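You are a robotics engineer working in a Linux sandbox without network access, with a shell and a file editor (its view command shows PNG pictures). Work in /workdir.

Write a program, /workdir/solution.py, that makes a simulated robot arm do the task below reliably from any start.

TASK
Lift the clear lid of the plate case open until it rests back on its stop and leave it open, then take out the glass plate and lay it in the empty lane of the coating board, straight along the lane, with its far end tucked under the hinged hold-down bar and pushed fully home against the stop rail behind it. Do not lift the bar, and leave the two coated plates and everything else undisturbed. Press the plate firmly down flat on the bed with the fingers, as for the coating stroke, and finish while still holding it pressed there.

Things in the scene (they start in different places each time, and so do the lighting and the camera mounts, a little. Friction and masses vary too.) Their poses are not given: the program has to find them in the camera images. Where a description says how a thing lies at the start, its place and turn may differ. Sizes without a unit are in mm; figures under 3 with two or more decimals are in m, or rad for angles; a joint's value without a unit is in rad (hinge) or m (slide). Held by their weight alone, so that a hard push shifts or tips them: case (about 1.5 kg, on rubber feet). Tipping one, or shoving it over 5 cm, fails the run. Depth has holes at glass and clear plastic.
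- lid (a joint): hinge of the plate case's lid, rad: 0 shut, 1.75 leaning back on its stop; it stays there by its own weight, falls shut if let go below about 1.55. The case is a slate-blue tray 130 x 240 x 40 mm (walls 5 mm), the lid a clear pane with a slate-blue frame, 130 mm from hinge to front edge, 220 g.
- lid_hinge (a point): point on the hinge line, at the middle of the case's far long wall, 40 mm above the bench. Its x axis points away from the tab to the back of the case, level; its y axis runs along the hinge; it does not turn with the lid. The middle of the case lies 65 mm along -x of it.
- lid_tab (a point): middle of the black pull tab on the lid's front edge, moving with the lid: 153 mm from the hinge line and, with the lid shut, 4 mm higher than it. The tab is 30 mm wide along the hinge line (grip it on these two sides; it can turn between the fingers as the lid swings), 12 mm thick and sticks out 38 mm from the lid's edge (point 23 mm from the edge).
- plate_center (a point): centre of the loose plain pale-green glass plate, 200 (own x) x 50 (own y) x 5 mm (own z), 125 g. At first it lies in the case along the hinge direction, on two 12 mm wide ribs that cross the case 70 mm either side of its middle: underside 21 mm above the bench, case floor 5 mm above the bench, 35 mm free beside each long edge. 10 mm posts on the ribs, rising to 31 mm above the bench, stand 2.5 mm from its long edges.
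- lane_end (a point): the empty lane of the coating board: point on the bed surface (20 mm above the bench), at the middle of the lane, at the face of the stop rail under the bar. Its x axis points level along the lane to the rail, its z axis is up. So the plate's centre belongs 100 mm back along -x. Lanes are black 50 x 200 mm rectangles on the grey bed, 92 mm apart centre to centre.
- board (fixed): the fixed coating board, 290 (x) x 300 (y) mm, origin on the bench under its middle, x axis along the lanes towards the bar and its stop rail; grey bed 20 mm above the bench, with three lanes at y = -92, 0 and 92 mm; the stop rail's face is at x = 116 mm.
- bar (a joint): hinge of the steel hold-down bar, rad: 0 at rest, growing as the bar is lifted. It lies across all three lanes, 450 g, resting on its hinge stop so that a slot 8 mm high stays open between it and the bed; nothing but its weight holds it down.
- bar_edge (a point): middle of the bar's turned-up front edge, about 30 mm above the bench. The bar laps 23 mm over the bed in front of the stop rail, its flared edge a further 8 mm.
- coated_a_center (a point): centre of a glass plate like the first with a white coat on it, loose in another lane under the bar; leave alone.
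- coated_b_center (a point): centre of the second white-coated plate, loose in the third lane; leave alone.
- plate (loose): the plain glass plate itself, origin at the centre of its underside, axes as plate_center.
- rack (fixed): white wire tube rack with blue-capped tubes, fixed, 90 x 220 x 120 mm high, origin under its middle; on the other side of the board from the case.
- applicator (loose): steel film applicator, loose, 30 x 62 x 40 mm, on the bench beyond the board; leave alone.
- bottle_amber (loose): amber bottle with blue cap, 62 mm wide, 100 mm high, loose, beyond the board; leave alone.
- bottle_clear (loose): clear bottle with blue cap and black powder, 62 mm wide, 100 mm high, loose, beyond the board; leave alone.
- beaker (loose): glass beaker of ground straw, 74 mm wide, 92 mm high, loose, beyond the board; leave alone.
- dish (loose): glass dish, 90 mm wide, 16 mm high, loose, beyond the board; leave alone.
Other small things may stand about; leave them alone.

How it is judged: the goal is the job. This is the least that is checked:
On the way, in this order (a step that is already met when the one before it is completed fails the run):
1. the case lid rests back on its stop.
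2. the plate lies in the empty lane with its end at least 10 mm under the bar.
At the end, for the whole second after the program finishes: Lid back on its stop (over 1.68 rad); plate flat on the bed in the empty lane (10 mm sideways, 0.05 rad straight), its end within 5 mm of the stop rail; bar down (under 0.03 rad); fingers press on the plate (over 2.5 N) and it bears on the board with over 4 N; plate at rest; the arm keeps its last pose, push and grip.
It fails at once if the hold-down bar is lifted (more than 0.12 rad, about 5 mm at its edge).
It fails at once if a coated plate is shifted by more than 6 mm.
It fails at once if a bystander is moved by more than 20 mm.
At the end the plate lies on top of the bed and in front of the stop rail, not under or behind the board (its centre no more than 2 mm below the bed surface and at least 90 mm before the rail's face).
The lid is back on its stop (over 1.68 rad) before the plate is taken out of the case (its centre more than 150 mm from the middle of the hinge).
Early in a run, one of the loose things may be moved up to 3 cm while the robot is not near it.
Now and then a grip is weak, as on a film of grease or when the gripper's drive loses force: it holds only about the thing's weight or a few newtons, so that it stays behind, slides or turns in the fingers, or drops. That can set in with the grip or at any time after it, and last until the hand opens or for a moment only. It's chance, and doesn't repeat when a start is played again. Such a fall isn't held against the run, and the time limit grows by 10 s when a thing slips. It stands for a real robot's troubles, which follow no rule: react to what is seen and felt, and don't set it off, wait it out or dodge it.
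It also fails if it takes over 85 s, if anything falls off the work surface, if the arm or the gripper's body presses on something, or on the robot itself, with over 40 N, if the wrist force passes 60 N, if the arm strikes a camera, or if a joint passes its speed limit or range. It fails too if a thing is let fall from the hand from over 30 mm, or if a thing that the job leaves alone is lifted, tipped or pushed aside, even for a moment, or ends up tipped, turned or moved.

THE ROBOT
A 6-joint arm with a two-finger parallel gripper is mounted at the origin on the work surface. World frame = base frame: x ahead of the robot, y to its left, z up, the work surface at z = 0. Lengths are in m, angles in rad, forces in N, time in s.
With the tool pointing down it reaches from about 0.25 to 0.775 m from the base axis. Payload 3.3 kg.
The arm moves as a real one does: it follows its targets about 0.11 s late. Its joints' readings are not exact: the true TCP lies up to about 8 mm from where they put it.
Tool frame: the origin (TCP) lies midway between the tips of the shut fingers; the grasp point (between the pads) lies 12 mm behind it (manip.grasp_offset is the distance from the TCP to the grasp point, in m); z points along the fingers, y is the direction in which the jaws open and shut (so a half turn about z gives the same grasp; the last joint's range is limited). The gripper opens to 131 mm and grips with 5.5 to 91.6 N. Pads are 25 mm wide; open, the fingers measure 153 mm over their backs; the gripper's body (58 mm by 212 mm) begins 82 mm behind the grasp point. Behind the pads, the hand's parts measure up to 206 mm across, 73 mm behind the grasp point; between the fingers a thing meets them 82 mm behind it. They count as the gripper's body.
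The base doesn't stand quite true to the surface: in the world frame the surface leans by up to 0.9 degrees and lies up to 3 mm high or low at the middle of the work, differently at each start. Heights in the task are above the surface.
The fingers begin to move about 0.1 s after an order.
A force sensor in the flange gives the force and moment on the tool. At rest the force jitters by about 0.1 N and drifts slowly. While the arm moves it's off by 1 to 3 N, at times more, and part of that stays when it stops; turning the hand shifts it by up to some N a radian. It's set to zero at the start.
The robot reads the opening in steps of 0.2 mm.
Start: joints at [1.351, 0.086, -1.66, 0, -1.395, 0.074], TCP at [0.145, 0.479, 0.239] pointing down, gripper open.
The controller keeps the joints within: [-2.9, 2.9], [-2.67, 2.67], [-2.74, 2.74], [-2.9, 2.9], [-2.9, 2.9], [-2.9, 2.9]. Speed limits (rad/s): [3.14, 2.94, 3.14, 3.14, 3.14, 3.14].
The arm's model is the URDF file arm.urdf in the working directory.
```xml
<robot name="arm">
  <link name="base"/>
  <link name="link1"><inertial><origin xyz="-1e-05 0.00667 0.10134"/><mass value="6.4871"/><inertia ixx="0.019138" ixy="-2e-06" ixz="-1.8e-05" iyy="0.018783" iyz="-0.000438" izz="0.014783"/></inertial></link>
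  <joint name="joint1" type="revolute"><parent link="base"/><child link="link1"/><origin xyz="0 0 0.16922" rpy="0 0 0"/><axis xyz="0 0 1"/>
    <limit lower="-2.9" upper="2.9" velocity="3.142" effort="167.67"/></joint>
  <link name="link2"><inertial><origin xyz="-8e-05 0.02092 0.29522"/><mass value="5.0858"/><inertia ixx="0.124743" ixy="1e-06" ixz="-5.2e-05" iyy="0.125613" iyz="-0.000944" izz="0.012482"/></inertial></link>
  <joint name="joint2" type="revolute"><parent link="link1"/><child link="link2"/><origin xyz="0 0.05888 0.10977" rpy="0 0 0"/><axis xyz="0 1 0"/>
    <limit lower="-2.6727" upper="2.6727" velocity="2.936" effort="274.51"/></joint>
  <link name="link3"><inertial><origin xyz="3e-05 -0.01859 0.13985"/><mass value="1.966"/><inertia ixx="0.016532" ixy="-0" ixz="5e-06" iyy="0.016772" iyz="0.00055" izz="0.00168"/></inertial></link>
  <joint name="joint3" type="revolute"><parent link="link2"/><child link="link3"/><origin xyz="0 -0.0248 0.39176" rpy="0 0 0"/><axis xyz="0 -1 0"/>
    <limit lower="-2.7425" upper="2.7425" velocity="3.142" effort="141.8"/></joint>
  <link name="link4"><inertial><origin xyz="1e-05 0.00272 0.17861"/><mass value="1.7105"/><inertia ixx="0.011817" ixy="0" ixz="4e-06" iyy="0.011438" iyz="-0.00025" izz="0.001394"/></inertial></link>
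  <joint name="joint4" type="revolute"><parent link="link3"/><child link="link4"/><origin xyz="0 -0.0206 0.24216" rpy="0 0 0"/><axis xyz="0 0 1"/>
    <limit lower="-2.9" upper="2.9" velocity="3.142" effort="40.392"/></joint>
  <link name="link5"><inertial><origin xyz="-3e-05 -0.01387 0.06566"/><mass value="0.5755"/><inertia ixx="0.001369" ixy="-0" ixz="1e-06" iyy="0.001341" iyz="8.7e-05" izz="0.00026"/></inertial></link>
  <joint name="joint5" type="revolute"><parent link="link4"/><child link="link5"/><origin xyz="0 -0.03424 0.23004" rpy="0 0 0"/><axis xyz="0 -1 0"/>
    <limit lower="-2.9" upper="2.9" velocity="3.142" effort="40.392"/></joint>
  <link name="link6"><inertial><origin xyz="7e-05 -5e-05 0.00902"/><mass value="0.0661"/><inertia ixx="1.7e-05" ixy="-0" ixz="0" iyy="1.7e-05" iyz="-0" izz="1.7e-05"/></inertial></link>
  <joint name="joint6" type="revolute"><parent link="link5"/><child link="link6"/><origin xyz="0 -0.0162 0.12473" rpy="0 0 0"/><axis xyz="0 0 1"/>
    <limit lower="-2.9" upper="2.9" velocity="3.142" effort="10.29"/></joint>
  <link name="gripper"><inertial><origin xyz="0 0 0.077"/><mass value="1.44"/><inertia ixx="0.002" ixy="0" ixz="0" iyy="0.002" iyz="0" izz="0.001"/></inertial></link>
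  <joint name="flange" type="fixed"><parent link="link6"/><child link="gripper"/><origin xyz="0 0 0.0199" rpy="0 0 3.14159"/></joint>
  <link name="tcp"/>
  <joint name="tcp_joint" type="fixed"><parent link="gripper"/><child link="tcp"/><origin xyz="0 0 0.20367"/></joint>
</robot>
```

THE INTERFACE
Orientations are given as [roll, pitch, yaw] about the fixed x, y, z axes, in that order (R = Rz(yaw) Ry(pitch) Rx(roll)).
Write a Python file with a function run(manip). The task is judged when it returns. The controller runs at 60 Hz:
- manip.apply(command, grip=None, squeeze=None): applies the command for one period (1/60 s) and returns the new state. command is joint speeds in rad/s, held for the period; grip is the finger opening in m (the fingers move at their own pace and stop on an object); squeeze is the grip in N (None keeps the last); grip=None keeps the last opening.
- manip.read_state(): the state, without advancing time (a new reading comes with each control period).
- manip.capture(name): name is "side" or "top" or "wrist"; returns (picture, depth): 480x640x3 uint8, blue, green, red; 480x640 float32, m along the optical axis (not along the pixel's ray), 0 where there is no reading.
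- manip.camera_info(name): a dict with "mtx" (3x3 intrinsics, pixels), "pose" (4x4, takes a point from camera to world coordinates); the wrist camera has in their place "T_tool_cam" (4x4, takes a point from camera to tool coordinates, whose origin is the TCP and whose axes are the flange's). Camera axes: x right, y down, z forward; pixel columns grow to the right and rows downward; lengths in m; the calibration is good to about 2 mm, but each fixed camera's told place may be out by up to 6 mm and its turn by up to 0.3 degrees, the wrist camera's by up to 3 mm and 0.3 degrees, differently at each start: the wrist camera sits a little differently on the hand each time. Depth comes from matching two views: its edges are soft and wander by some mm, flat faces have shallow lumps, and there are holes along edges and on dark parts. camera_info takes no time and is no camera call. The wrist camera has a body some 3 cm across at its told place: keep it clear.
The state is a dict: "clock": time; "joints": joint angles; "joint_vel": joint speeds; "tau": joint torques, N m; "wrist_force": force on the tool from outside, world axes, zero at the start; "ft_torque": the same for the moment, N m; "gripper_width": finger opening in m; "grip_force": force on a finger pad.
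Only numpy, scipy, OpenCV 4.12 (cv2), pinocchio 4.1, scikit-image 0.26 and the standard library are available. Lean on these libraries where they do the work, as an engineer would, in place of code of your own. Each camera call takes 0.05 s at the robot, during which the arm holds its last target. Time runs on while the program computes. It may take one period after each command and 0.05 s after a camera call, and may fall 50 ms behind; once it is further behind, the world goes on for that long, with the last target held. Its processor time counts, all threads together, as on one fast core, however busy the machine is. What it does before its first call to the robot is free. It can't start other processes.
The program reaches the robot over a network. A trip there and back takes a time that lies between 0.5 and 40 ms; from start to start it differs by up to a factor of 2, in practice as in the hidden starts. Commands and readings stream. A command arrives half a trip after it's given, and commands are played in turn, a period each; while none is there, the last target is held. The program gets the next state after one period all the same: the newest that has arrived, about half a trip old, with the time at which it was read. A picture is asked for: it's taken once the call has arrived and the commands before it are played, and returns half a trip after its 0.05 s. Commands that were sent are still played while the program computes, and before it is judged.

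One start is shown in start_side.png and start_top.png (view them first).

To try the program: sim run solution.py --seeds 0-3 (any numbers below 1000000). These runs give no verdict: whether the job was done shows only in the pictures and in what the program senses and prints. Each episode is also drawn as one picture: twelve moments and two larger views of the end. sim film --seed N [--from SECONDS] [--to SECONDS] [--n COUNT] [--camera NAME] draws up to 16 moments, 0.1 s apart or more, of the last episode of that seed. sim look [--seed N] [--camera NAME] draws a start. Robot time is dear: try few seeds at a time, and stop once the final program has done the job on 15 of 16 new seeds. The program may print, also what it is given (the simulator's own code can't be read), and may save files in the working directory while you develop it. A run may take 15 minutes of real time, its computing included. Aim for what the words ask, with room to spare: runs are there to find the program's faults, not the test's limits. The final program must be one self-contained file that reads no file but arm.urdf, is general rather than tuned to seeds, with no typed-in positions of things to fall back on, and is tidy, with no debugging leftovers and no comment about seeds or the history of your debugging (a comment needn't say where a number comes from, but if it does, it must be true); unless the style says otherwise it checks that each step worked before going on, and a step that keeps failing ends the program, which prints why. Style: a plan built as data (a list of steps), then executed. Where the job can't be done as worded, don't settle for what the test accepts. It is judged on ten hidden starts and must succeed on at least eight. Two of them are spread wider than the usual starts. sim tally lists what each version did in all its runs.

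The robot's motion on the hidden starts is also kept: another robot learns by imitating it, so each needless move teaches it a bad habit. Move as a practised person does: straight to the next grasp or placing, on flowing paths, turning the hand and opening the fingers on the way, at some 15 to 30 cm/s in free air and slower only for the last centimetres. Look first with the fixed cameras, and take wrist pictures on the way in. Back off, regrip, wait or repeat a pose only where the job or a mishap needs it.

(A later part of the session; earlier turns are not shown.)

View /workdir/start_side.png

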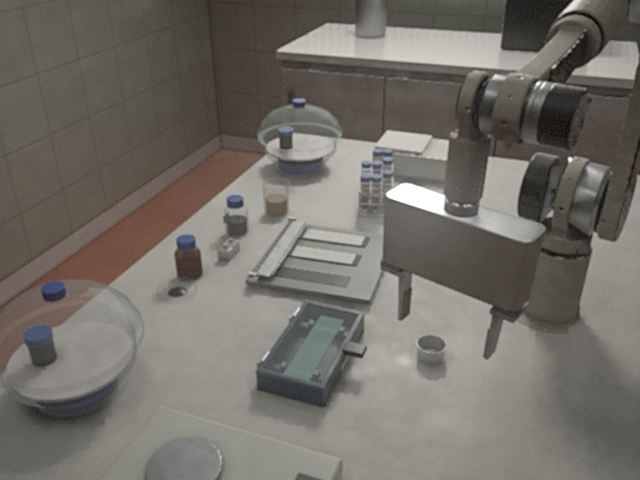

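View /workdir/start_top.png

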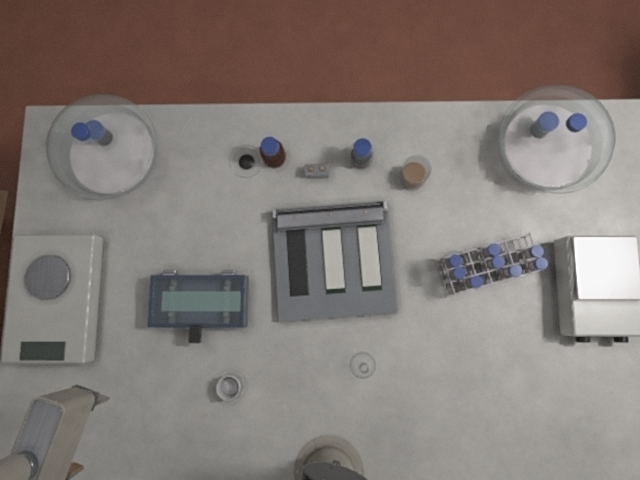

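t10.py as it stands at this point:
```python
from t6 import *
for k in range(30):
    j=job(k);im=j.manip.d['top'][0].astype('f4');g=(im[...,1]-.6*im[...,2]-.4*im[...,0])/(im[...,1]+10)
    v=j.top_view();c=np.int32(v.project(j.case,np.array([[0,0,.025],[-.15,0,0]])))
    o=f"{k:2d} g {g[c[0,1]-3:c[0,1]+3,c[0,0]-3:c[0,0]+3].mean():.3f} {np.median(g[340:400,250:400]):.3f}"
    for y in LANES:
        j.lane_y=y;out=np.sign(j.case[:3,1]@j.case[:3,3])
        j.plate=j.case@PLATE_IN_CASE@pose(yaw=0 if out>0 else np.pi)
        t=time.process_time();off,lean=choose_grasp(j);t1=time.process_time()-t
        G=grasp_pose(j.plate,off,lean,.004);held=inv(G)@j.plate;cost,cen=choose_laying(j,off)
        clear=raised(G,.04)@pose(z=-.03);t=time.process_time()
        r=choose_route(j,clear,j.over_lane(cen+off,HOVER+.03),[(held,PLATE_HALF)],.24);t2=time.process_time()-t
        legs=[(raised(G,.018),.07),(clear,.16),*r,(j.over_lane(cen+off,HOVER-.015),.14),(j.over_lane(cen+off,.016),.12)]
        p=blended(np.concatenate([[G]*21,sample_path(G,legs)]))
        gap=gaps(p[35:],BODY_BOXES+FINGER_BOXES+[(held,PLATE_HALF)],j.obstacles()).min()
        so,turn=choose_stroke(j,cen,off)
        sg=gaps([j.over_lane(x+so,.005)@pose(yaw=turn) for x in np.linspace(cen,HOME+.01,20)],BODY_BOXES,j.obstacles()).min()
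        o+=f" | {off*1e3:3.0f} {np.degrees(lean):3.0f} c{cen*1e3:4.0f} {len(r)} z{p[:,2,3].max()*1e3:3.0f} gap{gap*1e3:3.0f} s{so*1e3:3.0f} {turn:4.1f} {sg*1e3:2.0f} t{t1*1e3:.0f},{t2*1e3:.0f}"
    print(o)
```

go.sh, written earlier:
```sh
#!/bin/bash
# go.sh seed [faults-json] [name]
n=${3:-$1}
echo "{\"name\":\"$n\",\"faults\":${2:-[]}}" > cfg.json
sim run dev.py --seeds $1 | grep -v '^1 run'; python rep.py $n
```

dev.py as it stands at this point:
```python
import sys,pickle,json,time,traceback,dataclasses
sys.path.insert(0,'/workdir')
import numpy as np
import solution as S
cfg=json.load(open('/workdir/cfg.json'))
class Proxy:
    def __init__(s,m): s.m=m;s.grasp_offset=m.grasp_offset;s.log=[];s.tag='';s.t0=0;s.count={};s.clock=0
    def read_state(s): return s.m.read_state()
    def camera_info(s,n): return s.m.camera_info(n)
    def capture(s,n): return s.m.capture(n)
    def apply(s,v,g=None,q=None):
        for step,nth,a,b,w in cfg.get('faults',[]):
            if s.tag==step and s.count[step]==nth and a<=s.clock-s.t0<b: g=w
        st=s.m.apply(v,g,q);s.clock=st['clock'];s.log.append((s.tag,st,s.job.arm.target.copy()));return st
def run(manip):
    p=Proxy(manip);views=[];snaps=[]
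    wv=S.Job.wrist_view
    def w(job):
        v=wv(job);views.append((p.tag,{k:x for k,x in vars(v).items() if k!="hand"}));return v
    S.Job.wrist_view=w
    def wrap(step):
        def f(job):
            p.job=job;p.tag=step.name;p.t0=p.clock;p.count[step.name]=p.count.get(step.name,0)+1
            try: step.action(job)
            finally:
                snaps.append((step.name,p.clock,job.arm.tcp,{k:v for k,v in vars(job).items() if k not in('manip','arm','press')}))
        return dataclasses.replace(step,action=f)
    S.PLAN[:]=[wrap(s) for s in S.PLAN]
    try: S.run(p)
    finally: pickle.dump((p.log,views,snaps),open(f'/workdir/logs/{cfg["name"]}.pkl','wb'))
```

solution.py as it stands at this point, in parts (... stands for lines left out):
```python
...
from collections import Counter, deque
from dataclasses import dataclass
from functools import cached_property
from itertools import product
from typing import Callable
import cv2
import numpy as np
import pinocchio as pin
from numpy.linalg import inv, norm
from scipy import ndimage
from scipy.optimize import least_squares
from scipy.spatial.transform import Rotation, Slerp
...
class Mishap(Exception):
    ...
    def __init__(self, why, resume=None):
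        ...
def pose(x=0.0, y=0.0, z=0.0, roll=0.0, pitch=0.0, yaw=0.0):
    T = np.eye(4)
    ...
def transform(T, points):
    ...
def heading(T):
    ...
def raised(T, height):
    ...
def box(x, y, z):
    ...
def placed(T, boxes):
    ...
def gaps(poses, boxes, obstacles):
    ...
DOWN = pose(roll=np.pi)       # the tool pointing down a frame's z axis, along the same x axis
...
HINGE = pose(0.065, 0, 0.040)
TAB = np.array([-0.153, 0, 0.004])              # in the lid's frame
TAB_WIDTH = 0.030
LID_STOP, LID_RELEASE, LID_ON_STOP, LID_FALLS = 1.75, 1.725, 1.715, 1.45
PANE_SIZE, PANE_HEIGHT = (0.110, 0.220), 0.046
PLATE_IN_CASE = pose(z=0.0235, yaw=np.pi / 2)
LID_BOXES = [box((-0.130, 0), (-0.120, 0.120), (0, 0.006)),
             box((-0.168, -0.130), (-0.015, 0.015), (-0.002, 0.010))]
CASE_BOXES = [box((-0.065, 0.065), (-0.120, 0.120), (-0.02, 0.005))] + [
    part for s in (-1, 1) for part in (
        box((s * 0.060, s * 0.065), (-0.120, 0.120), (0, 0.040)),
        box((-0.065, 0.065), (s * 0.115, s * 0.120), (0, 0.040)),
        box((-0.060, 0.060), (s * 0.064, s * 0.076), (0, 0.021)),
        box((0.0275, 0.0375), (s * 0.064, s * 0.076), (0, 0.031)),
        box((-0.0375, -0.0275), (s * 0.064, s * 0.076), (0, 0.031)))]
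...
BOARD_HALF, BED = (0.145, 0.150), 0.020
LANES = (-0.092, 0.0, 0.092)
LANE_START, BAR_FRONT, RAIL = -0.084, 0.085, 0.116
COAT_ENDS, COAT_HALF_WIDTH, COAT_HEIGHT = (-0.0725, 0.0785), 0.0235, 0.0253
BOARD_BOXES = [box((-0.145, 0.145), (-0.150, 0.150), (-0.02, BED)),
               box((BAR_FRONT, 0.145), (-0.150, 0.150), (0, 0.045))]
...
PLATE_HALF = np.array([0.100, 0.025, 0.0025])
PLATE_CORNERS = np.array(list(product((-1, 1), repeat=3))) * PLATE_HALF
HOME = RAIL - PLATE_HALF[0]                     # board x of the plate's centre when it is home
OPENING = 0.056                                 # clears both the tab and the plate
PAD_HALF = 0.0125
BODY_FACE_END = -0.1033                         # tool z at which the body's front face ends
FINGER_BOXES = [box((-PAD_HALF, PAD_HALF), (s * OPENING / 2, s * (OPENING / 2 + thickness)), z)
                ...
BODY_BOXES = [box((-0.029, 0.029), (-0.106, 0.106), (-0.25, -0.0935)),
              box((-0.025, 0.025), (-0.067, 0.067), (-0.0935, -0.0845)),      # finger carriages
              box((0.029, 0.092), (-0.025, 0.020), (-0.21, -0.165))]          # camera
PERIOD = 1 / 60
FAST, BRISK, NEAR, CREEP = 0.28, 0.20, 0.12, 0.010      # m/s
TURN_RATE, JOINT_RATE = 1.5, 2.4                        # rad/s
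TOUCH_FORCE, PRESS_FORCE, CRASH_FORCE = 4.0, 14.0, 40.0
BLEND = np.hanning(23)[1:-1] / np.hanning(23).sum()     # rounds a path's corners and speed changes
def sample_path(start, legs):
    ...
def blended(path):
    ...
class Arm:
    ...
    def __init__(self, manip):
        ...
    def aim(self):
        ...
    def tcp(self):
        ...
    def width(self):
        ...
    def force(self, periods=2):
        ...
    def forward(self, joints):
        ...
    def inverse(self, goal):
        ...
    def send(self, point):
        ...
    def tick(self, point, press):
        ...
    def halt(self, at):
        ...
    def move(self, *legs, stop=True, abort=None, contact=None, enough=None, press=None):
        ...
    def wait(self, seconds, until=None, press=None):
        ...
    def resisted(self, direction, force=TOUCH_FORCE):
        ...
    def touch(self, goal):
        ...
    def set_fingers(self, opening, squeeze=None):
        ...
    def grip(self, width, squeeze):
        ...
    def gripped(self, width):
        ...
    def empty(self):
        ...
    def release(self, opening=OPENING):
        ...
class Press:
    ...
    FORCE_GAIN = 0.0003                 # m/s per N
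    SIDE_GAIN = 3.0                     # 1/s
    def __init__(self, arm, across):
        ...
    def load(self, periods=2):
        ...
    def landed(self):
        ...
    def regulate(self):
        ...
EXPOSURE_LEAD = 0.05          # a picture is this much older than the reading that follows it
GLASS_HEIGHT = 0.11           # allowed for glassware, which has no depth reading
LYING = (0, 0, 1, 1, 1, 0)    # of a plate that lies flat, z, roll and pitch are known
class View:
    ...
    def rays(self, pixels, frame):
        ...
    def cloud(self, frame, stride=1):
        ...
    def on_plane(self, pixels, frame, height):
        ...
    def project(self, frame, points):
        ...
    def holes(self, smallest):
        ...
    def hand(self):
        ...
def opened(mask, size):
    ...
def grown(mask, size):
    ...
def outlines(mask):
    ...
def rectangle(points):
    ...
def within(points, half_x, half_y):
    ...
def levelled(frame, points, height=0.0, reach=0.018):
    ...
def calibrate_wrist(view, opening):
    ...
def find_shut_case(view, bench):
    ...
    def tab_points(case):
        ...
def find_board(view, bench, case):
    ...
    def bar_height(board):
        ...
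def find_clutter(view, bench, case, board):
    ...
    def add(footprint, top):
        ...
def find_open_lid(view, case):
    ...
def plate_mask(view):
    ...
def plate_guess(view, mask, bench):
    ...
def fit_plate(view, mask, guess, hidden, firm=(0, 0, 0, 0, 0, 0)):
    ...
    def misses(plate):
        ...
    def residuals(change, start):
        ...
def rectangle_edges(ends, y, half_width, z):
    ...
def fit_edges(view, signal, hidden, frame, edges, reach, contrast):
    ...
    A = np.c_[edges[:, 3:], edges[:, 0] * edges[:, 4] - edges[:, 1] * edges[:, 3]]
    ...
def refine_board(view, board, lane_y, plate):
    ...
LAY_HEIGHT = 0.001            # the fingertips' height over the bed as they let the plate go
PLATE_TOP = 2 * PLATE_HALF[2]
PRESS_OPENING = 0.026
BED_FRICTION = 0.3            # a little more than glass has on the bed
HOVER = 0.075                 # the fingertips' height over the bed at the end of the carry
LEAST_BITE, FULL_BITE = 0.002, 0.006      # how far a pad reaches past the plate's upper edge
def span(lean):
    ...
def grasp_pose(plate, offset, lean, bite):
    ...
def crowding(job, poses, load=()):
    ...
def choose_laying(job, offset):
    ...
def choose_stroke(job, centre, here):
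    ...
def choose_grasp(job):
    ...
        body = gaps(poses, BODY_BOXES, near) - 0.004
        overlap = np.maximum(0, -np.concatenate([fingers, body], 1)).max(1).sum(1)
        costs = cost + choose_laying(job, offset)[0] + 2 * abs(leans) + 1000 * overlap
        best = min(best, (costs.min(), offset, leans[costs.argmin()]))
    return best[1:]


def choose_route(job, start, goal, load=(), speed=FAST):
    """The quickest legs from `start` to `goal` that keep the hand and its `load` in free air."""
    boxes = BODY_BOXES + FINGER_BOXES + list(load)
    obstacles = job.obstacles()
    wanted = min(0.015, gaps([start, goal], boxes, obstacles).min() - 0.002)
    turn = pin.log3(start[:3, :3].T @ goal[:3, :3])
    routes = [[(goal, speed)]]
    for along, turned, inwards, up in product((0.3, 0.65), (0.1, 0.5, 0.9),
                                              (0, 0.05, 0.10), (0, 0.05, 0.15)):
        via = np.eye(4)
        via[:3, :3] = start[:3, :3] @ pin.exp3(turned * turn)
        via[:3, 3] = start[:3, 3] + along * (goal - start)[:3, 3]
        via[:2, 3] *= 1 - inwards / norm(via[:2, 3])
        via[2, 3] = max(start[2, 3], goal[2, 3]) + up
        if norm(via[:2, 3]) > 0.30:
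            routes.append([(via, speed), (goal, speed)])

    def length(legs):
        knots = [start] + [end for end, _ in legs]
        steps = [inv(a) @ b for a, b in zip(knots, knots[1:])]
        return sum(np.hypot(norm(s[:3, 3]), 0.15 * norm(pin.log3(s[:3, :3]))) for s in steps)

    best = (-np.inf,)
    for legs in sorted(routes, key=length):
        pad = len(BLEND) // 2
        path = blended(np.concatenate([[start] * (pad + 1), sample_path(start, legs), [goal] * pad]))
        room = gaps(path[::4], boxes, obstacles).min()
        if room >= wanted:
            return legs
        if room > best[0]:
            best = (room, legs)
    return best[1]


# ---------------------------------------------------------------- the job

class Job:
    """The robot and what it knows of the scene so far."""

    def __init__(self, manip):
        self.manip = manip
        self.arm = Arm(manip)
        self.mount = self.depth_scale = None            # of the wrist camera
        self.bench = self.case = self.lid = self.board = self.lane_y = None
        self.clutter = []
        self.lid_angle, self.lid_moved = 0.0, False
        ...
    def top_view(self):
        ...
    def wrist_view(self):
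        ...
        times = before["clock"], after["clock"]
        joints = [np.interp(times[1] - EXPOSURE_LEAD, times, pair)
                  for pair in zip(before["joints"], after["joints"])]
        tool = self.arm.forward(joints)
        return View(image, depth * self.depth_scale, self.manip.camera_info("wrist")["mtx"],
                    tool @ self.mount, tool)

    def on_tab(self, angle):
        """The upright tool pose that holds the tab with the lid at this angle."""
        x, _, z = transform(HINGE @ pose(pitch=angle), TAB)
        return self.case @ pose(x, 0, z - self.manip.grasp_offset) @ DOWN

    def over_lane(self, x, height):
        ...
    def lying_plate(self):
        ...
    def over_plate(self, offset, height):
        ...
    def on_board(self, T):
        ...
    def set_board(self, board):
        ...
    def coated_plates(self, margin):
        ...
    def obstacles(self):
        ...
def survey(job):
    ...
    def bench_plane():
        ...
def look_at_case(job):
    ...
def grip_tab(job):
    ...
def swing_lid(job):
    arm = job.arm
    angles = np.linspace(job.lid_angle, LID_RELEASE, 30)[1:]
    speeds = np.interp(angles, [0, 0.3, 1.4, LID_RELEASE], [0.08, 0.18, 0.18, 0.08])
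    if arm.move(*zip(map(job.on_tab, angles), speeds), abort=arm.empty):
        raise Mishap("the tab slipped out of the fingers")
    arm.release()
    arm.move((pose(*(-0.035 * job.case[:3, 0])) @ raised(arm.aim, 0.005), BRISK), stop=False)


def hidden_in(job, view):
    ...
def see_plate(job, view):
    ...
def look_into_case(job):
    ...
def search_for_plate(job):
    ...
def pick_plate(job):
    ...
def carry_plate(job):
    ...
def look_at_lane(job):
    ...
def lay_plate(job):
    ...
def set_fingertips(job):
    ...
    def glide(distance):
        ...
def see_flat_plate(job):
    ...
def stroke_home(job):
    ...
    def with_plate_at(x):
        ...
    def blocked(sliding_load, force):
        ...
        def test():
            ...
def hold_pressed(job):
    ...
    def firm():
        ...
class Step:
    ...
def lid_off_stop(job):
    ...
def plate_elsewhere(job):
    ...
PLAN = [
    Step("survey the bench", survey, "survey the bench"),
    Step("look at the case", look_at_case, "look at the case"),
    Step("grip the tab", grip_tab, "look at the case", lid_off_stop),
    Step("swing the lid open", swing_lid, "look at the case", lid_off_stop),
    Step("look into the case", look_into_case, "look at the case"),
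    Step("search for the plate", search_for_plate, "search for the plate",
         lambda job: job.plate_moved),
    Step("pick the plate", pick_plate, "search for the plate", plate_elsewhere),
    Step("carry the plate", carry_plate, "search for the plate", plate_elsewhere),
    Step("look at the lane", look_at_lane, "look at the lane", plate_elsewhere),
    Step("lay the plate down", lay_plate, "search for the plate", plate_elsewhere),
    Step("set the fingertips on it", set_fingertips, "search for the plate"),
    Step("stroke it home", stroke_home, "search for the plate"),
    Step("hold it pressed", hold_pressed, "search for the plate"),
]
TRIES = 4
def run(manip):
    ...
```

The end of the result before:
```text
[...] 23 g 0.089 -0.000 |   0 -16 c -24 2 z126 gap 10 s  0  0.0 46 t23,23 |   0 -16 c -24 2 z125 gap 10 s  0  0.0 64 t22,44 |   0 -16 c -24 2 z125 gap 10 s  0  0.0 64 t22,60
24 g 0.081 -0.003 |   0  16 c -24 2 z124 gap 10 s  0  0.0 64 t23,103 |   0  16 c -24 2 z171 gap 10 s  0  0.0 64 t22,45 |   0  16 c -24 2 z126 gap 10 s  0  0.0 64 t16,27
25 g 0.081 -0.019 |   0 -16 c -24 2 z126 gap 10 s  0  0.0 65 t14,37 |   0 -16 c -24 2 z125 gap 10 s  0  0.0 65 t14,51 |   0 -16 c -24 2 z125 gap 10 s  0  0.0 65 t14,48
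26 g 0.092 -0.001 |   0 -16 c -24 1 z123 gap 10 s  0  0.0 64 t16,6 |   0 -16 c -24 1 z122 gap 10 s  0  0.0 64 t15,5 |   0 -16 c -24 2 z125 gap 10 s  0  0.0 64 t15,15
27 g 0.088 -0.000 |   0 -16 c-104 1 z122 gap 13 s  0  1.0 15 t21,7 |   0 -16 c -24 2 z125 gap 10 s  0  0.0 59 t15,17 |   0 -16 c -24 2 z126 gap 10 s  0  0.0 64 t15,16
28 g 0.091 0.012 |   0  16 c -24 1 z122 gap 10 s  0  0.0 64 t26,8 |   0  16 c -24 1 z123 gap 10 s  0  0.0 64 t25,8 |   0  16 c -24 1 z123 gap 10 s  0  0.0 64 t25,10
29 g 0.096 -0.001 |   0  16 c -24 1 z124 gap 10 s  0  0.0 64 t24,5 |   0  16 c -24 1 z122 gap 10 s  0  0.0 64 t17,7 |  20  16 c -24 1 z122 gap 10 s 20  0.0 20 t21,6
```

```bash
cd /workdir; python - <<'E'
s=open('solution.py').read()
def block(a,b,new):
    global s
    i=s.index(a);j=s.index(b,i);s=s[:i]+new+s[j:]
block("def choose_route","# ---------------------------------------------------------------- the job",'''def choose_route(job, start, goal, load=(), speed=FAST):
    """Legs along the quickest curve from `start` to `goal` that keeps hand and `load` in free air.

    The curves bow towards the arm's base or upwards, and turn the hand early or late.
    """
    boxes = BODY_BOXES + FINGER_BOXES + list(load)
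    lowest = min(start[2, 3], goal[2, 3])
    obstacles = [(T, half) for T, half in job.obstacles()
                 if T[2, 3] + abs(T[2, :3]) @ half > lowest - 0.05] + placed(job.lid, LID_BOXES)
    wanted = min(0.015, gaps([start, goal], boxes, obstacles).min() - 0.002)
    a, b = start[:3, 3], goal[:3, 3]
    s = np.linspace(0, 1, 21)[:, None]
    turn = pin.log3(start[:3, :3].T @ goal[:3, :3])
    turns = []
    for window in ((0, 1), (0.25, 1), (0, 0.7), (0.25, 0.75), (0.45, 1)):
        shares = np.interp(s, window, (0, 1))
        turns.append((start[:3, :3] @ Rotation.from_rotvec(shares * turn).as_matrix(),
                      np.diff(shares[:, 0]) * norm(turn) / TURN_RATE))
    routes = []
    for along, inwards, up in product((0.5, 0.85), (0, 0.06, 0.12, 0.18), (0, 0.07, 0.14, 0.30)):
        control = a + along * (b - a)
        control[:2] *= 1 - inwards / norm(control[:2])
        control[2] = max(a[2], b[2]) + up
        points = (1 - s) ** 2 * a + 2 * s * (1 - s) * control + s ** 2 * b
        travel = norm(np.diff(points, axis=0), axis=1) / speed
        if norm(points[:, :2], axis=1).min() > min(0.28, norm(a[:2]), norm(b[:2])) - 0.001:
            routes += [(np.maximum(travel, turning).sum() + travel.sum(), points, rotations)
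                       for rotations, turning in turns]
    best = (-np.inf, None)
    for _, points, rotations in sorted(routes, key=lambda route: route[0]):
        path = np.tile(np.eye(4), (len(s), 1, 1))
        path[:, :3, :3], path[:, :3, 3] = rotations, points
        room = gaps(path, boxes, obstacles).min()
        if room > best[0]:
            best = (room, path)
        if room >= wanted:
            break
    return [(T, speed) for T in best[1][1:]]


''')
open('solution.py','w').write(s)
E
sed -i 's/ {len(r)} z/ {len(p)\/60:.1f}s z/; s/o=f"{k:2d} g.*/o=f"{k:2d}"/' t10.py; OMP_NUM_THREADS=1 python t10.py
```

```text
 0 |   0 -16 c -24 3.5s z124 gap 10 s  0  0.0 64 t26,34 |   0 -16 c -24 3.2s z125 gap 10 s  0  0.0 64 t15,48 |   0 -16 c -24 3.0s z186 gap 10 s  0  0.0 64 t15,77
 1 |   0  16 c -24 2.9s z185 gap 10 s  0  0.0 27 t14,110 |   0  16 c -24 3.2s z186 gap 10 s  0  0.0 64 t14,107 |   0  16 c -24 3.4s z125 gap 10 s  0  0.0 41 t15,53
 2 |   0 -16 c -24 3.3s z124 gap 10 s  0  0.0 36 t16,16 |   0 -16 c -24 3.1s z152 gap 10 s  0  0.0 64 t15,81 |   0 -16 c -24 2.9s z187 gap 10 s  0  0.0 40 t15,103
 3 |   0  16 c -24 2.5s z151 gap 10 s  0  0.0 23 t16,10 |   0  16 c -24 2.7s z124 gap 10 s  0  0.0 64 t15,5 |   0  16 c -24 3.0s z124 gap 10 s  0  0.0 64 t14,3
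 4 |   0  16 c -24 2.8s z185 gap 10 s  0  0.0 52 t16,69 |   0  16 c -24 3.0s z152 gap 10 s  0  0.0 64 t15,50 |   0  16 c -24 3.3s z124 gap 10 s  0  0.0 64 t15,22
 5 |   0 -16 c -24 3.3s z124 gap 10 s  0  0.0 64 t16,3 |   0 -16 c -24 3.0s z125 gap 10 s  0  0.0 64 t16,5 |   0 -16 c -24 2.6s z126 gap 10 s  0  0.0 64 t15,5
 6 |   0 -16 c -44 3.2s z125 gap 14 s-30  0.5 20 t16,4 |   0 -16 c -24 2.9s z125 gap 10 s  0  0.0 64 t15,4 |   0 -16 c -24 2.5s z124 gap 10 s  0  0.0 64 t15,4
 7 |   0 -16 c -24 3.2s z124 gap 10 s  0  0.0 64 t14,48 |   0 -16 c -24 2.9s z186 gap 10 s  0  0.0 64 t14,57 |  20 -16 c -24 2.9s z187 gap 10 s 20  0.0 25 t23,95
 8 |   0  16 c -24 2.5s z125 gap 10 s  0  0.0 19 t15,5 |   0  16 c -24 2.6s z124 gap 10 s  0  0.0 64 t16,3 |   0  16 c -24 3.0s z124 gap 10 s  0  0.0 37 t16,4
 9 |   0  16 c -74 2.5s z125 gap 11 s  0 -1.0  9 t19,48 |   0  16 c -24 2.9s z185 gap 10 s  0  0.0 64 t14,58 |   0  16 c -24 3.1s z124 gap 10 s  0  0.0 64 t14,32
10 |   0 -16 c -24 3.1s z124 gap  9 s  0  0.0 14 t16,51 |   0 -16 c -24 2.9s z186 gap 10 s  0  0.0 64 t15,77 |   0 -16 c -84 2.5s z187 gap 11 s  0 -1.0 15 t20,55
11 |   0  16 c -24 2.6s z125 gap 10 s  0  0.0 64 t19,3 |   0  16 c -24 3.0s z125 gap 10 s  0  0.0 64 t16,3 |   0  16 c -24 3.4s z124 gap 10 s  0  0.0 64 t16,3
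12 |   0 -16 c -24 3.1s z125 gap 10 s  0  0.0 64 t14,3 |   0 -16 c -24 2.8s z124 gap 10 s  0  0.0 64 t14,3 |   0 -16 c -24 2.5s z124 gap 10 s  0  0.0 41 t14,5
13 |   0  16 c -24 2.8s z124 gap 10 s  0  0.0 64 t15,30 |   0  16 c -24 3.1s z125 gap 10 s  0  0.0 64 t15,14 |   0  16 c -24 3.5s z125 gap 10 s  0  0.0 64 t15,10
14 |   0 -16 c -24 3.5s z126 gap  4 s  0  0.0 18 t16,4 |   0 -16 c -24 3.2s z125 gap  4 s  0  0.0 64 t16,4 |   0 -16 c -24 2.8s z124 gap  4 s  0  0.0 64 t16,5
15 |   0  16 c -24 2.6s z123 gap 10 s  0  0.0 36 t14,30 |   0  16 c -24 2.9s z125 gap 10 s  0  0.0 64 t14,15 |   0  16 c -24 3.3s z126 gap 10 s  0  0.0 64 t14,20
16 |   0  16 c -24 2.8s z187 gap 10 s  0  0.0 47 t15,71 |   0  16 c -24 3.0s z125 gap 10 s  0  0.0 64 t14,30 |   0  16 c -24 3.2s z124 gap 10 s  0  0.0 64 t14,12
17 |   0  16 c -64 2.6s z123 gap 13 s  0  1.0 22 t19,82 |   0  16 c -24 2.9s z185 gap 10 s  0  0.0 64 t15,94 |   0  16 c -24 3.1s z126 gap 10 s  0  0.0 21 t14,62
18 |   0 -16 c -24 3.2s z124 gap 10 s  0  0.0 64 t14,3 |   0 -16 c -24 2.8s z125 gap 10 s  0  0.0 64 t14,3 |   0 -16 c -24 2.5s z125 gap 10 s  0  0.0 63 t14,5
19 |   0  16 c -24 2.5s z124 gap 10 s  0  0.0 64 t15,4 |   0  16 c -24 2.8s z125 gap 10 s  0  0.0 64 t15,3 |   0  16 c -24 3.2s z125 gap 10 s  0  0.0 64 t15,3
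20 |   0  16 c -24 2.7s z126 gap 10 s  0  0.0 64 t15,4 |   0  16 c -24 2.8s z125 gap 10 s  0  0.0 64 t15,4 |   0  16 c -24 3.1s z123 gap 10 s  0  0.0 15 t15,4
21 |   0 -16 c -24 3.5s z125 gap 10 s  0  0.0 64 t15,19 |   0 -16 c -24 3.2s z124 gap 10 s  0  0.0 64 t15,32 |   0 -16 c -24 3.0s z184 gap 10 s  0  0.0 64 t15,69
22 |   0 -16 c -24 3.3s z125 gap 10 s  0  0.0 64 t15,11 |   0 -16 c -24 3.0s z125 gap 10 s  0  0.0 64 t15,11 |   0 -16 c -24 2.6s z124 gap 10 s  0  0.0 59 t15,27
23 |   0 -16 c -24 3.4s z125 gap 10 s  0  0.0 46 t13,7 |   0 -16 c -24 3.1s z125 gap 10 s  0  0.0 64 t14,23 |   0 -16 c -24 2.9s z124 gap 10 s  0  0.0 64 t14,41
24 |   0  16 c -24 2.8s z149 gap 10 s  0  0.0 64 t15,48 |   0  16 c -24 3.1s z125 gap 10 s  0  0.0 64 t15,31 |   0  16 c -24 3.4s z126 gap 10 s  0  0.0 64 t15,10
25 |   0 -16 c -24 3.4s z126 gap 10 s  0  0.0 65 t14,16 |   0 -16 c -24 3.1s z125 gap 10 s  0  0.0 65 t14,37 |   0 -16 c -24 2.9s z124 gap 10 s  0  0.0 65 t14,56
26 |   0 -16 c -24 3.2s z125 gap 10 s  0  0.0 64 t14,3 |   0 -16 c -24 2.8s z125 gap 10 s  0  0.0 64 t14,3 |   0 -16 c -24 2.6s z124 gap 10 s  0  0.0 64 t14,5
27 |   0 -16 c-104 3.2s z124 gap 13 s  0  1.0 15 t20,4 |   0 -16 c -24 2.9s z125 gap 10 s  0  0.0 59 t15,5 |   0 -16 c -24 2.8s z125 gap 10 s  0  0.0 64 t15,13
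28 |   0  16 c -24 2.7s z125 gap 10 s  0  0.0 64 t16,3 |   0  16 c -24 3.1s z125 gap 10 s  0  0.0 64 t16,3 |   0  16 c -24 3.5s z125 gap 10 s  0  0.0 64 t16,3
29 |   0  16 c -24 2.6s z126 gap 10 s  0  0.0 64 t15,4 |   0  16 c -24 2.7s z125 gap 10 s  0  0.0 64 t15,4 |  20  16 c -24 3.1s z123 gap 10 s 20  0.0 20 t20,4
```

```bash
cd /workdir; python - <<'E'
s=open('dev.py').read()
s=s.replace("<b: g=w\n","""<b:
                if w>0: g=w
                elif w==-1 and s.job.on_board(s.job.arm.tcp)[0]-s.job.on_board(s.job.press.landing)[0]>.031:
                    s.count[step]+=10;s.job.arm.target=s.job.arm.target-v*S.PERIOD;s.job.arm.halt(s.job.arm.tcp);raise S.Mishap('injected')
""").replace("try: step.action(job)\n","""try:
                step.action(job)
                if [step.name,p.count[step.name],0,0,-2] in cfg['faults']: raise S.Mishap('injected')
""")
open('dev.py','w').write(s)
E
./go.sh 7 '[["swing the lid open",1,1.65,2.0,0.04],["lay the plate down",1,0.0,0.3,0.053]]' f7
./go.sh 11 '[["carry the plate",1,0.75,1.1,0.053],["stroke it home",1,0,9,-1],["hold it pressed",1,0,0,-2]]' f11
```

```text
seed 7: ran (24.0 s, 0.1 s of it while the program computed)
  peaks (forces smoothed over 0.04 s; joint_speed as a share of its limit): {'wrist_N': 24.06, 'joint_speed': 0.35}
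  printed:
    7.8 s, look into the case: the lid is at 1.58 rad, not on its stop
    17.6 s, lay the plate down: the plate slipped out of the fingers
    done: the plate is home, -0.2 mm and 0.002 rad off the lane's middle, pressed with 19 N
seed 7 drawn, picture: /workdir/pics/film_48_7.png
  survey the bench           0.0 maxF  0.0 w 0.0 gf 0 scale 0.9972 lane 0.0
  look at the case           1.5 maxF  4.7 w 55.9 gf 0 case d [-3.   7.9 -0.3  0.1  0.5  1.1]
  grip the tab               3.1 maxF 13.2 w 29.9 gf 7 
  swing the lid open         5.6 maxF 11.2 w 55.9 gf 0 
  look into the case         7.8 maxF  3.7 w 55.9 gf 0 case d [0. 0.] lid -9.7 plate [ 0.   0.  23.5 -0.   0.  90. ]
  grip the tab              10.0 maxF  6.0 w 29.9 gf 7 
  swing the lid open        11.1 maxF 15.1 w 55.9 gf 0 
  look into the case        12.5 maxF  3.7 w 55.9 gf 0 case d [-2.  0.] lid -0.1 plate [ 0.9 -7.8 23.5 -0.   0.  90.3]
  pick the plate            14.6 maxF 20.5 w 48.2 gf 15 tcp [ 3.8 -7.5 15.5] held [-0.4  0.4  8.1 17.   0.   0. ] legs 23
  carry the plate           17.1 maxF  4.2 w 48.2 gf 15 
  look at the lane          17.1 maxF  0.0 w 0.0 gf 0 board d [-0.1  7.1  0.5  0.2  0.3  1. ] held [-0.4  0.1  8.  17.7 -0.  -0. ]
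  lay the plate down        17.6 maxF  4.4 w 45.0 gf 0 tcp [-38.9  -1.3  36.   -0.2] plate [-166.8  294.6   90.9] F [ 0.3 -3.   0.3]
  search for the plate      18.9 maxF  3.6 w 55.9 gf 0 plate in case [ 124.8 -304.7   23.6   -2.5    0.    -0.8] board [-23.2  -1.   20.8  -2.6   0.2  -0.2] True
  set the fingertips on it  21.1 maxF 14.9 w 26.0 gf 7 tcp [-28.2  -2.1   4.2  -0.3] plate [-39.1  -1.7  -0.3] F [-4.3 -2.7 14. ]
  stroke it home            22.4 maxF 22.6 w 26.0 gf 10 tcp [11.1 -0.3  4.3  0. ] plate [0. 0. 0.] F [-10.6  -0.8  20. ] late 0.3
  hold it pressed           22.7 maxF 25.2 w 26.0 gf 9 tcp [11.2 -0.3  4.3  0. ] plate [0. 0. 0.] F [-12.7  -1.9  18.4]
seed 11: ran (33.1 s, 0.07 s of it while the program computed)
  peaks (forces smoothed over 0.04 s; joint_speed as a share of its limit): {'wrist_N': 25.5, 'joint_speed': 0.48}
  printed:
    12.9 s, carry the plate: the plate slipped out of the fingers
    23.6 s, stroke it home: injected
    done: the plate is home, 0.5 mm and -0.006 rad off the lane's middle, pressed with 22 N
    28.2 s, hold it pressed: injected
    done: the plate is home, 0.4 mm and -0.004 rad off the lane's middle, pressed with 14 N
seed 11 drawn, picture: /workdir/pics/film_49_11.png
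  survey the bench           0.0 maxF  0.0 w 0.0 gf 0 scale 0.9981 lane 0.092
  look at the case           3.8 maxF  3.5 w 55.9 gf 0 case d [ 9.6  8.4 -3.7  0.1 -0.2  1.2]
  grip the tab               5.4 maxF  9.9 w 29.9 gf 7 
  swing the lid open         7.9 maxF  8.1 w 55.9 gf 0 
  look into the case         9.3 maxF  5.0 w 55.9 gf 0 case d [-1.9  0.1] lid -0.0 plate [ -0.7  -0.7  23.5   0.    0.  -90. ]
  pick the plate            11.6 maxF 13.1 w 48.4 gf 15 tcp [ 2.3 -1.8 14.7] held [ -1.1  -0.2   9.2 -16.    0.    0.1] legs 23
  carry the plate           12.9 maxF  5.3 w 45.2 gf 0 
  search for the plate      14.7 maxF  6.3 w 55.9 gf 0 plate in case [ -7.6  17.9  32.6  -0.6   5.3 -84.3] board [  27.8 -376.9   29.    -0.4    5.4 -100.1] False
  pick the plate            17.4 maxF  5.6 w 49.1 gf 15 tcp [-5.7 19.  23.3] held [  0.   -0.    9.6 -14.    0.   -0. ] legs 23
  carry the plate           20.2 maxF  4.8 w 49.1 gf 15 
  look at the lane          20.2 maxF  0.0 w 0.0 gf 0 board d [ 4.8  6.4 -4.  -0.  -0.  -0.2] held [  1.4  -0.    9.6 -12.1   0.5  -0.1]
  lay the plate down        21.5 maxF  3.3 w 54.4 gf 0 tcp [-40.8   0.3   1.9   0. ] plate [-40.   0.   0.] F [-1.6  1.6  0.3]
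  set the fingertips on it  22.9 maxF 15.5 w 26.0 gf 7 tcp [-30.9  -0.8   5.   -0.1] plate [-39.6  -0.1  -0.1] F [-5.2  0.7 14.6]
  stroke it home            23.6 maxF 13.5 w 26.0 gf 6 tcp [ 0.1 -0.3  5.1  0. ] plate [-39.6  -0.1  -0.1] F [-4.6  1.8 12.5] late -8.6
  search for the plate      24.9 maxF 14.3 w 55.9 gf 0 plate in case [-147.7  472.9   22.     0.2    0.3   15.4] board [11.9 92.5 22.5  0.3  0.1 -0.9] True
  set the fingertips on it  26.9 maxF 12.8 w 26.0 gf 6 tcp [-4.1  0.6  5.  -1. ] plate [-4.1  0.3 -1. ] F [-3.7  1.2 12.2]
  stroke it home            28.0 maxF 25.2 w 26.0 gf 10 tcp [ 1.7  0.8  5.  -0.3] plate [-0.  0.  0.] F [-12.3   5.1  21. ] late 1.7
  hold it pressed           28.2 maxF 27.8 w 26.0 gf 11 tcp [ 1.7  0.7  5.  -0.3] plate [-0.  0.  0.] F [-12.1  -0.2  22.5]
  search for the plate      29.6 maxF 25.7 w 55.9 gf 0 plate in case [-142.5  474.5   21.6   -0.3    0.3   16.1] board [17.1 92.7 22.1 -0.3  0.2 -0.2] True
  set the fingertips on it  31.5 maxF 14.3 w 26.0 gf 7 tcp [ 1.3  0.   5.  -0.3] plate [ 1.1  0.5 -0.3] F [-4.4  1.2 13.5]
  stroke it home            31.5 maxF  0.0 w 0.0 gf 0 tcp [ 1.3  0.   5.  -0.3] plate [ 1.1  0.5 -0.3] F [0. 0. 0.] late 1.1
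  hold it pressed           31.8 maxF 15.2 w 26.0 gf 7 tcp [ 1.3  0.   5.  -0.3] plate [ 1.1  0.5 -0.3] F [-4.3  1.3 14.4]
```

```bash
cd /workdir; cp solution.py keep1.py; python - <<'E'
s=open('solution.py').read()
def rep(a,b):
    global s
    assert s.count(a)==1,(s.count(a),a)
    s=s.replace(a,b)
rep("def on_tab(self, angle):","def on_tab(self, angle, inset=0.0):")
rep("pose(pitch=angle), TAB)","pose(pitch=angle), TAB + (inset, 0, 0))")
rep('''    if arm.move(*zip(map(job.on_tab, angles), speeds), abort=arm.empty):''','''    # The arm swings a little wide of a curve; a tighter arc keeps it from tugging at the case.
    insets = np.interp(angles, [0, 0.15, 1.1, 1.6], [0, 0.0015, 0.0025, 0])
    if arm.move(*zip(map(job.on_tab, angles, insets), speeds), abort=arm.empty):''')
open('solution.py','w').write(s)
E
./go.sh 4 | head -10; python rep.py 4 5.3 8 8 case | tail -n +13;  ./go.sh 0 | head -11
```

```text
seed 4: ran (23.24 s)
  peaks (forces smoothed over 0.04 s; joint_speed as a share of its limit): {'wrist_N': 21.87, 'joint_speed': 0.38}
  printed:
    11.7 s, carry the plate: the plate slipped out of the fingers
    done: the plate is home, -0.5 mm and 0.006 rad off the lane's middle, pressed with 17 N
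seed 4 drawn, picture: /workdir/pics/film_50_4.png
  survey the bench           0.0 maxF  0.0 w 0.0 gf 0 scale 0.9968 lane 0.0
  look at the case           3.7 maxF  5.2 w 55.9 gf 0 case d [ 8.8  4.8  4.   0.2 -0.1  1.6]
  grip the tab               5.2 maxF  4.4 w 29.9 gf 7 
  swing the lid open         7.8 maxF  8.9 w 55.9 gf 0 
  set the fingertips on it  20.4 maxF 16.0 w 26.0 gf 7 tcp [-30.2  -0.5   4.4   0.1] plate [-39.8   0.    0. ] F [-3.6  4.8 14.8]
  stroke it home            21.7 maxF 21.5 w 26.0 gf 9 tcp [ 9.3 -0.5  4.6  0. ] plate [0. 0. 0.] F [-9.8  5.2 18.4] late -0.3
  hold it pressed           21.9 maxF 23.9 w 26.0 gf 8 tcp [ 9.3 -0.5  4.6  0. ] plate [0. 0. 0.] F [-11.7   4.6  16.5]
swing the lid 5.32 [-87.4  -1.3  33. ] [-0.2  0.5 -0.3] [0.5 3.7 0.5] 29.9 7.0
swing the lid 5.45 [-87.4  -1.3  33. ] [0.5 0.5 5.4] [-0.2  3.4  0.2] 29.9 7.0
swing the lid 5.58 [-87.9  -0.5  37.2] [ 3.7 -0.3 15.8] [ 5.1  0.8 -3. ] 30.1 7.0
swing the lid 5.72 [-86.5  -0.3  53.3] [ 7.4 -0.4 19.3] [ 0.3  1.9 -2. ] 29.9 7.0
swing the lid 5.85 [-80.7  -0.4  75.2] [10.4 -0.3 19. ] [-3.3  4.6 -1.3] 29.9 7.0
swing the lid 5.98 [-71.2  -0.4  96.8] [13.  -0.2 17.7] [-3.   5.4 -0.7] 29.9 7.0
swing the lid 6.12 [-58.1  -0.6 117.6] [15.   0.  15.2] [-0.9  7.6 -3. ] 29.9 7.0
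swing the lid 6.25 [-40.9  -0.7 138. ] [15.6  0.3 10.4] [ 1.   7.4 -3. ] 29.9 7.0
swing the lid 6.38 [-22.6  -0.9 153.4] [17.3  0.5  7.7] [ 0.2  5.7 -1.9] 29.9 7.0
swing the lid 6.52 [ -2.3  -1.1 165.5] [18.6  0.9  5.4] [-0.2  5.9 -1.7] 29.9 7.0
swing the lid 6.65 [ 19.6  -1.3 174.7] [19.   1.2  2.8] [ 0.2  4.  -2.8] 29.9 7.0
swing the lid 6.78 [ 41.6  -1.6 180.5] [17.3  1.6  0.1] [-0.2  3.1 -3.8] 29.9 7.0
swing the lid 6.92 [ 61.1  -1.8 182.8] [13.9  1.9 -1.8] [-0.1  2.4 -2.1] 29.9 7.0
swing the lid 7.05 [ 76.3  -2.  182.8] [10.7  2.1 -2.9] [-0.2  1.5 -1.1] 29.9 7.0
swing the lid 7.18 [ 87.8  -2.1 181.7] [ 4.6  2.2 -2.6] [ 0.9 -2.2  1.7] 29.9 7.0
swing the lid 7.32 [ 92.7  -2.1 181. ] [ 0.1  2.2 -1.9] [ 0.6 -3.7  2.7] 29.9 7.0
swing the lid 7.45 [ 92.4  -1.1 180.9] [ 0.4  1.2 -1.8] [0.  3.7 0.3] 38.0 0.0
swing the lid 7.58 [ 92.9  -0.2 180.8] [-0.1  0.4 -1.7] [ 0.2  3.6 -0.4] 54.6 0.0
swing the lid 7.72 [ 93.   -0.  180.3] [-2.8  0.1 -0.9] [-0.   3.4 -0.2] 55.9 0.0
look into the 7.85 [ 88.8   2.  178.5] [-15.1  -1.9   3.3] [ 2.5  3.9 -0. ] 55.9 0.0
look into the 7.98 [ 69.7   3.2 179.5] [-16.4  -2.1   5.3] [ 1.   4.5 -0.4] 55.9 0.0
seed 0: ran (17.67 s, 0.13 s of it while the program computed)
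  peaks (forces smoothed over 0.04 s; joint_speed as a share of its limit): {'wrist_N': 21.83, 'joint_speed': 0.35}
  printed:
    done: the plate is home, -0.3 mm and 0.004 rad off the lane's middle, pressed with 17 N
seed 0 drawn, picture: /workdir/pics/film_51_0.png
  survey the bench           0.0 maxF  0.0 w 0.0 gf 0 scale 1.0032 lane 0.0
  look at the case           1.6 maxF  9.7 w 55.9 gf 0 case d [-7.1  4.3  1.4  0.4  0.1  1.5]
  grip the tab               3.1 maxF 19.6 w 30.1 gf 7 
  swing the lid open         5.7 maxF 14.8 w 55.9 gf 0 
  look into the case         7.0 maxF 10.4 w 55.9 gf 0 case d [-2.7 -0. ] lid 0.2 plate [-0.5 -1.6 23.5 -0.  -0.  90.3]
  pick the plate             9.3 maxF 10.9 w 48.4 gf 15 tcp [ 2.4 -1.3 14.5] held [-0.4  0.3  9.3 16.   0.   0. ] legs 23
```

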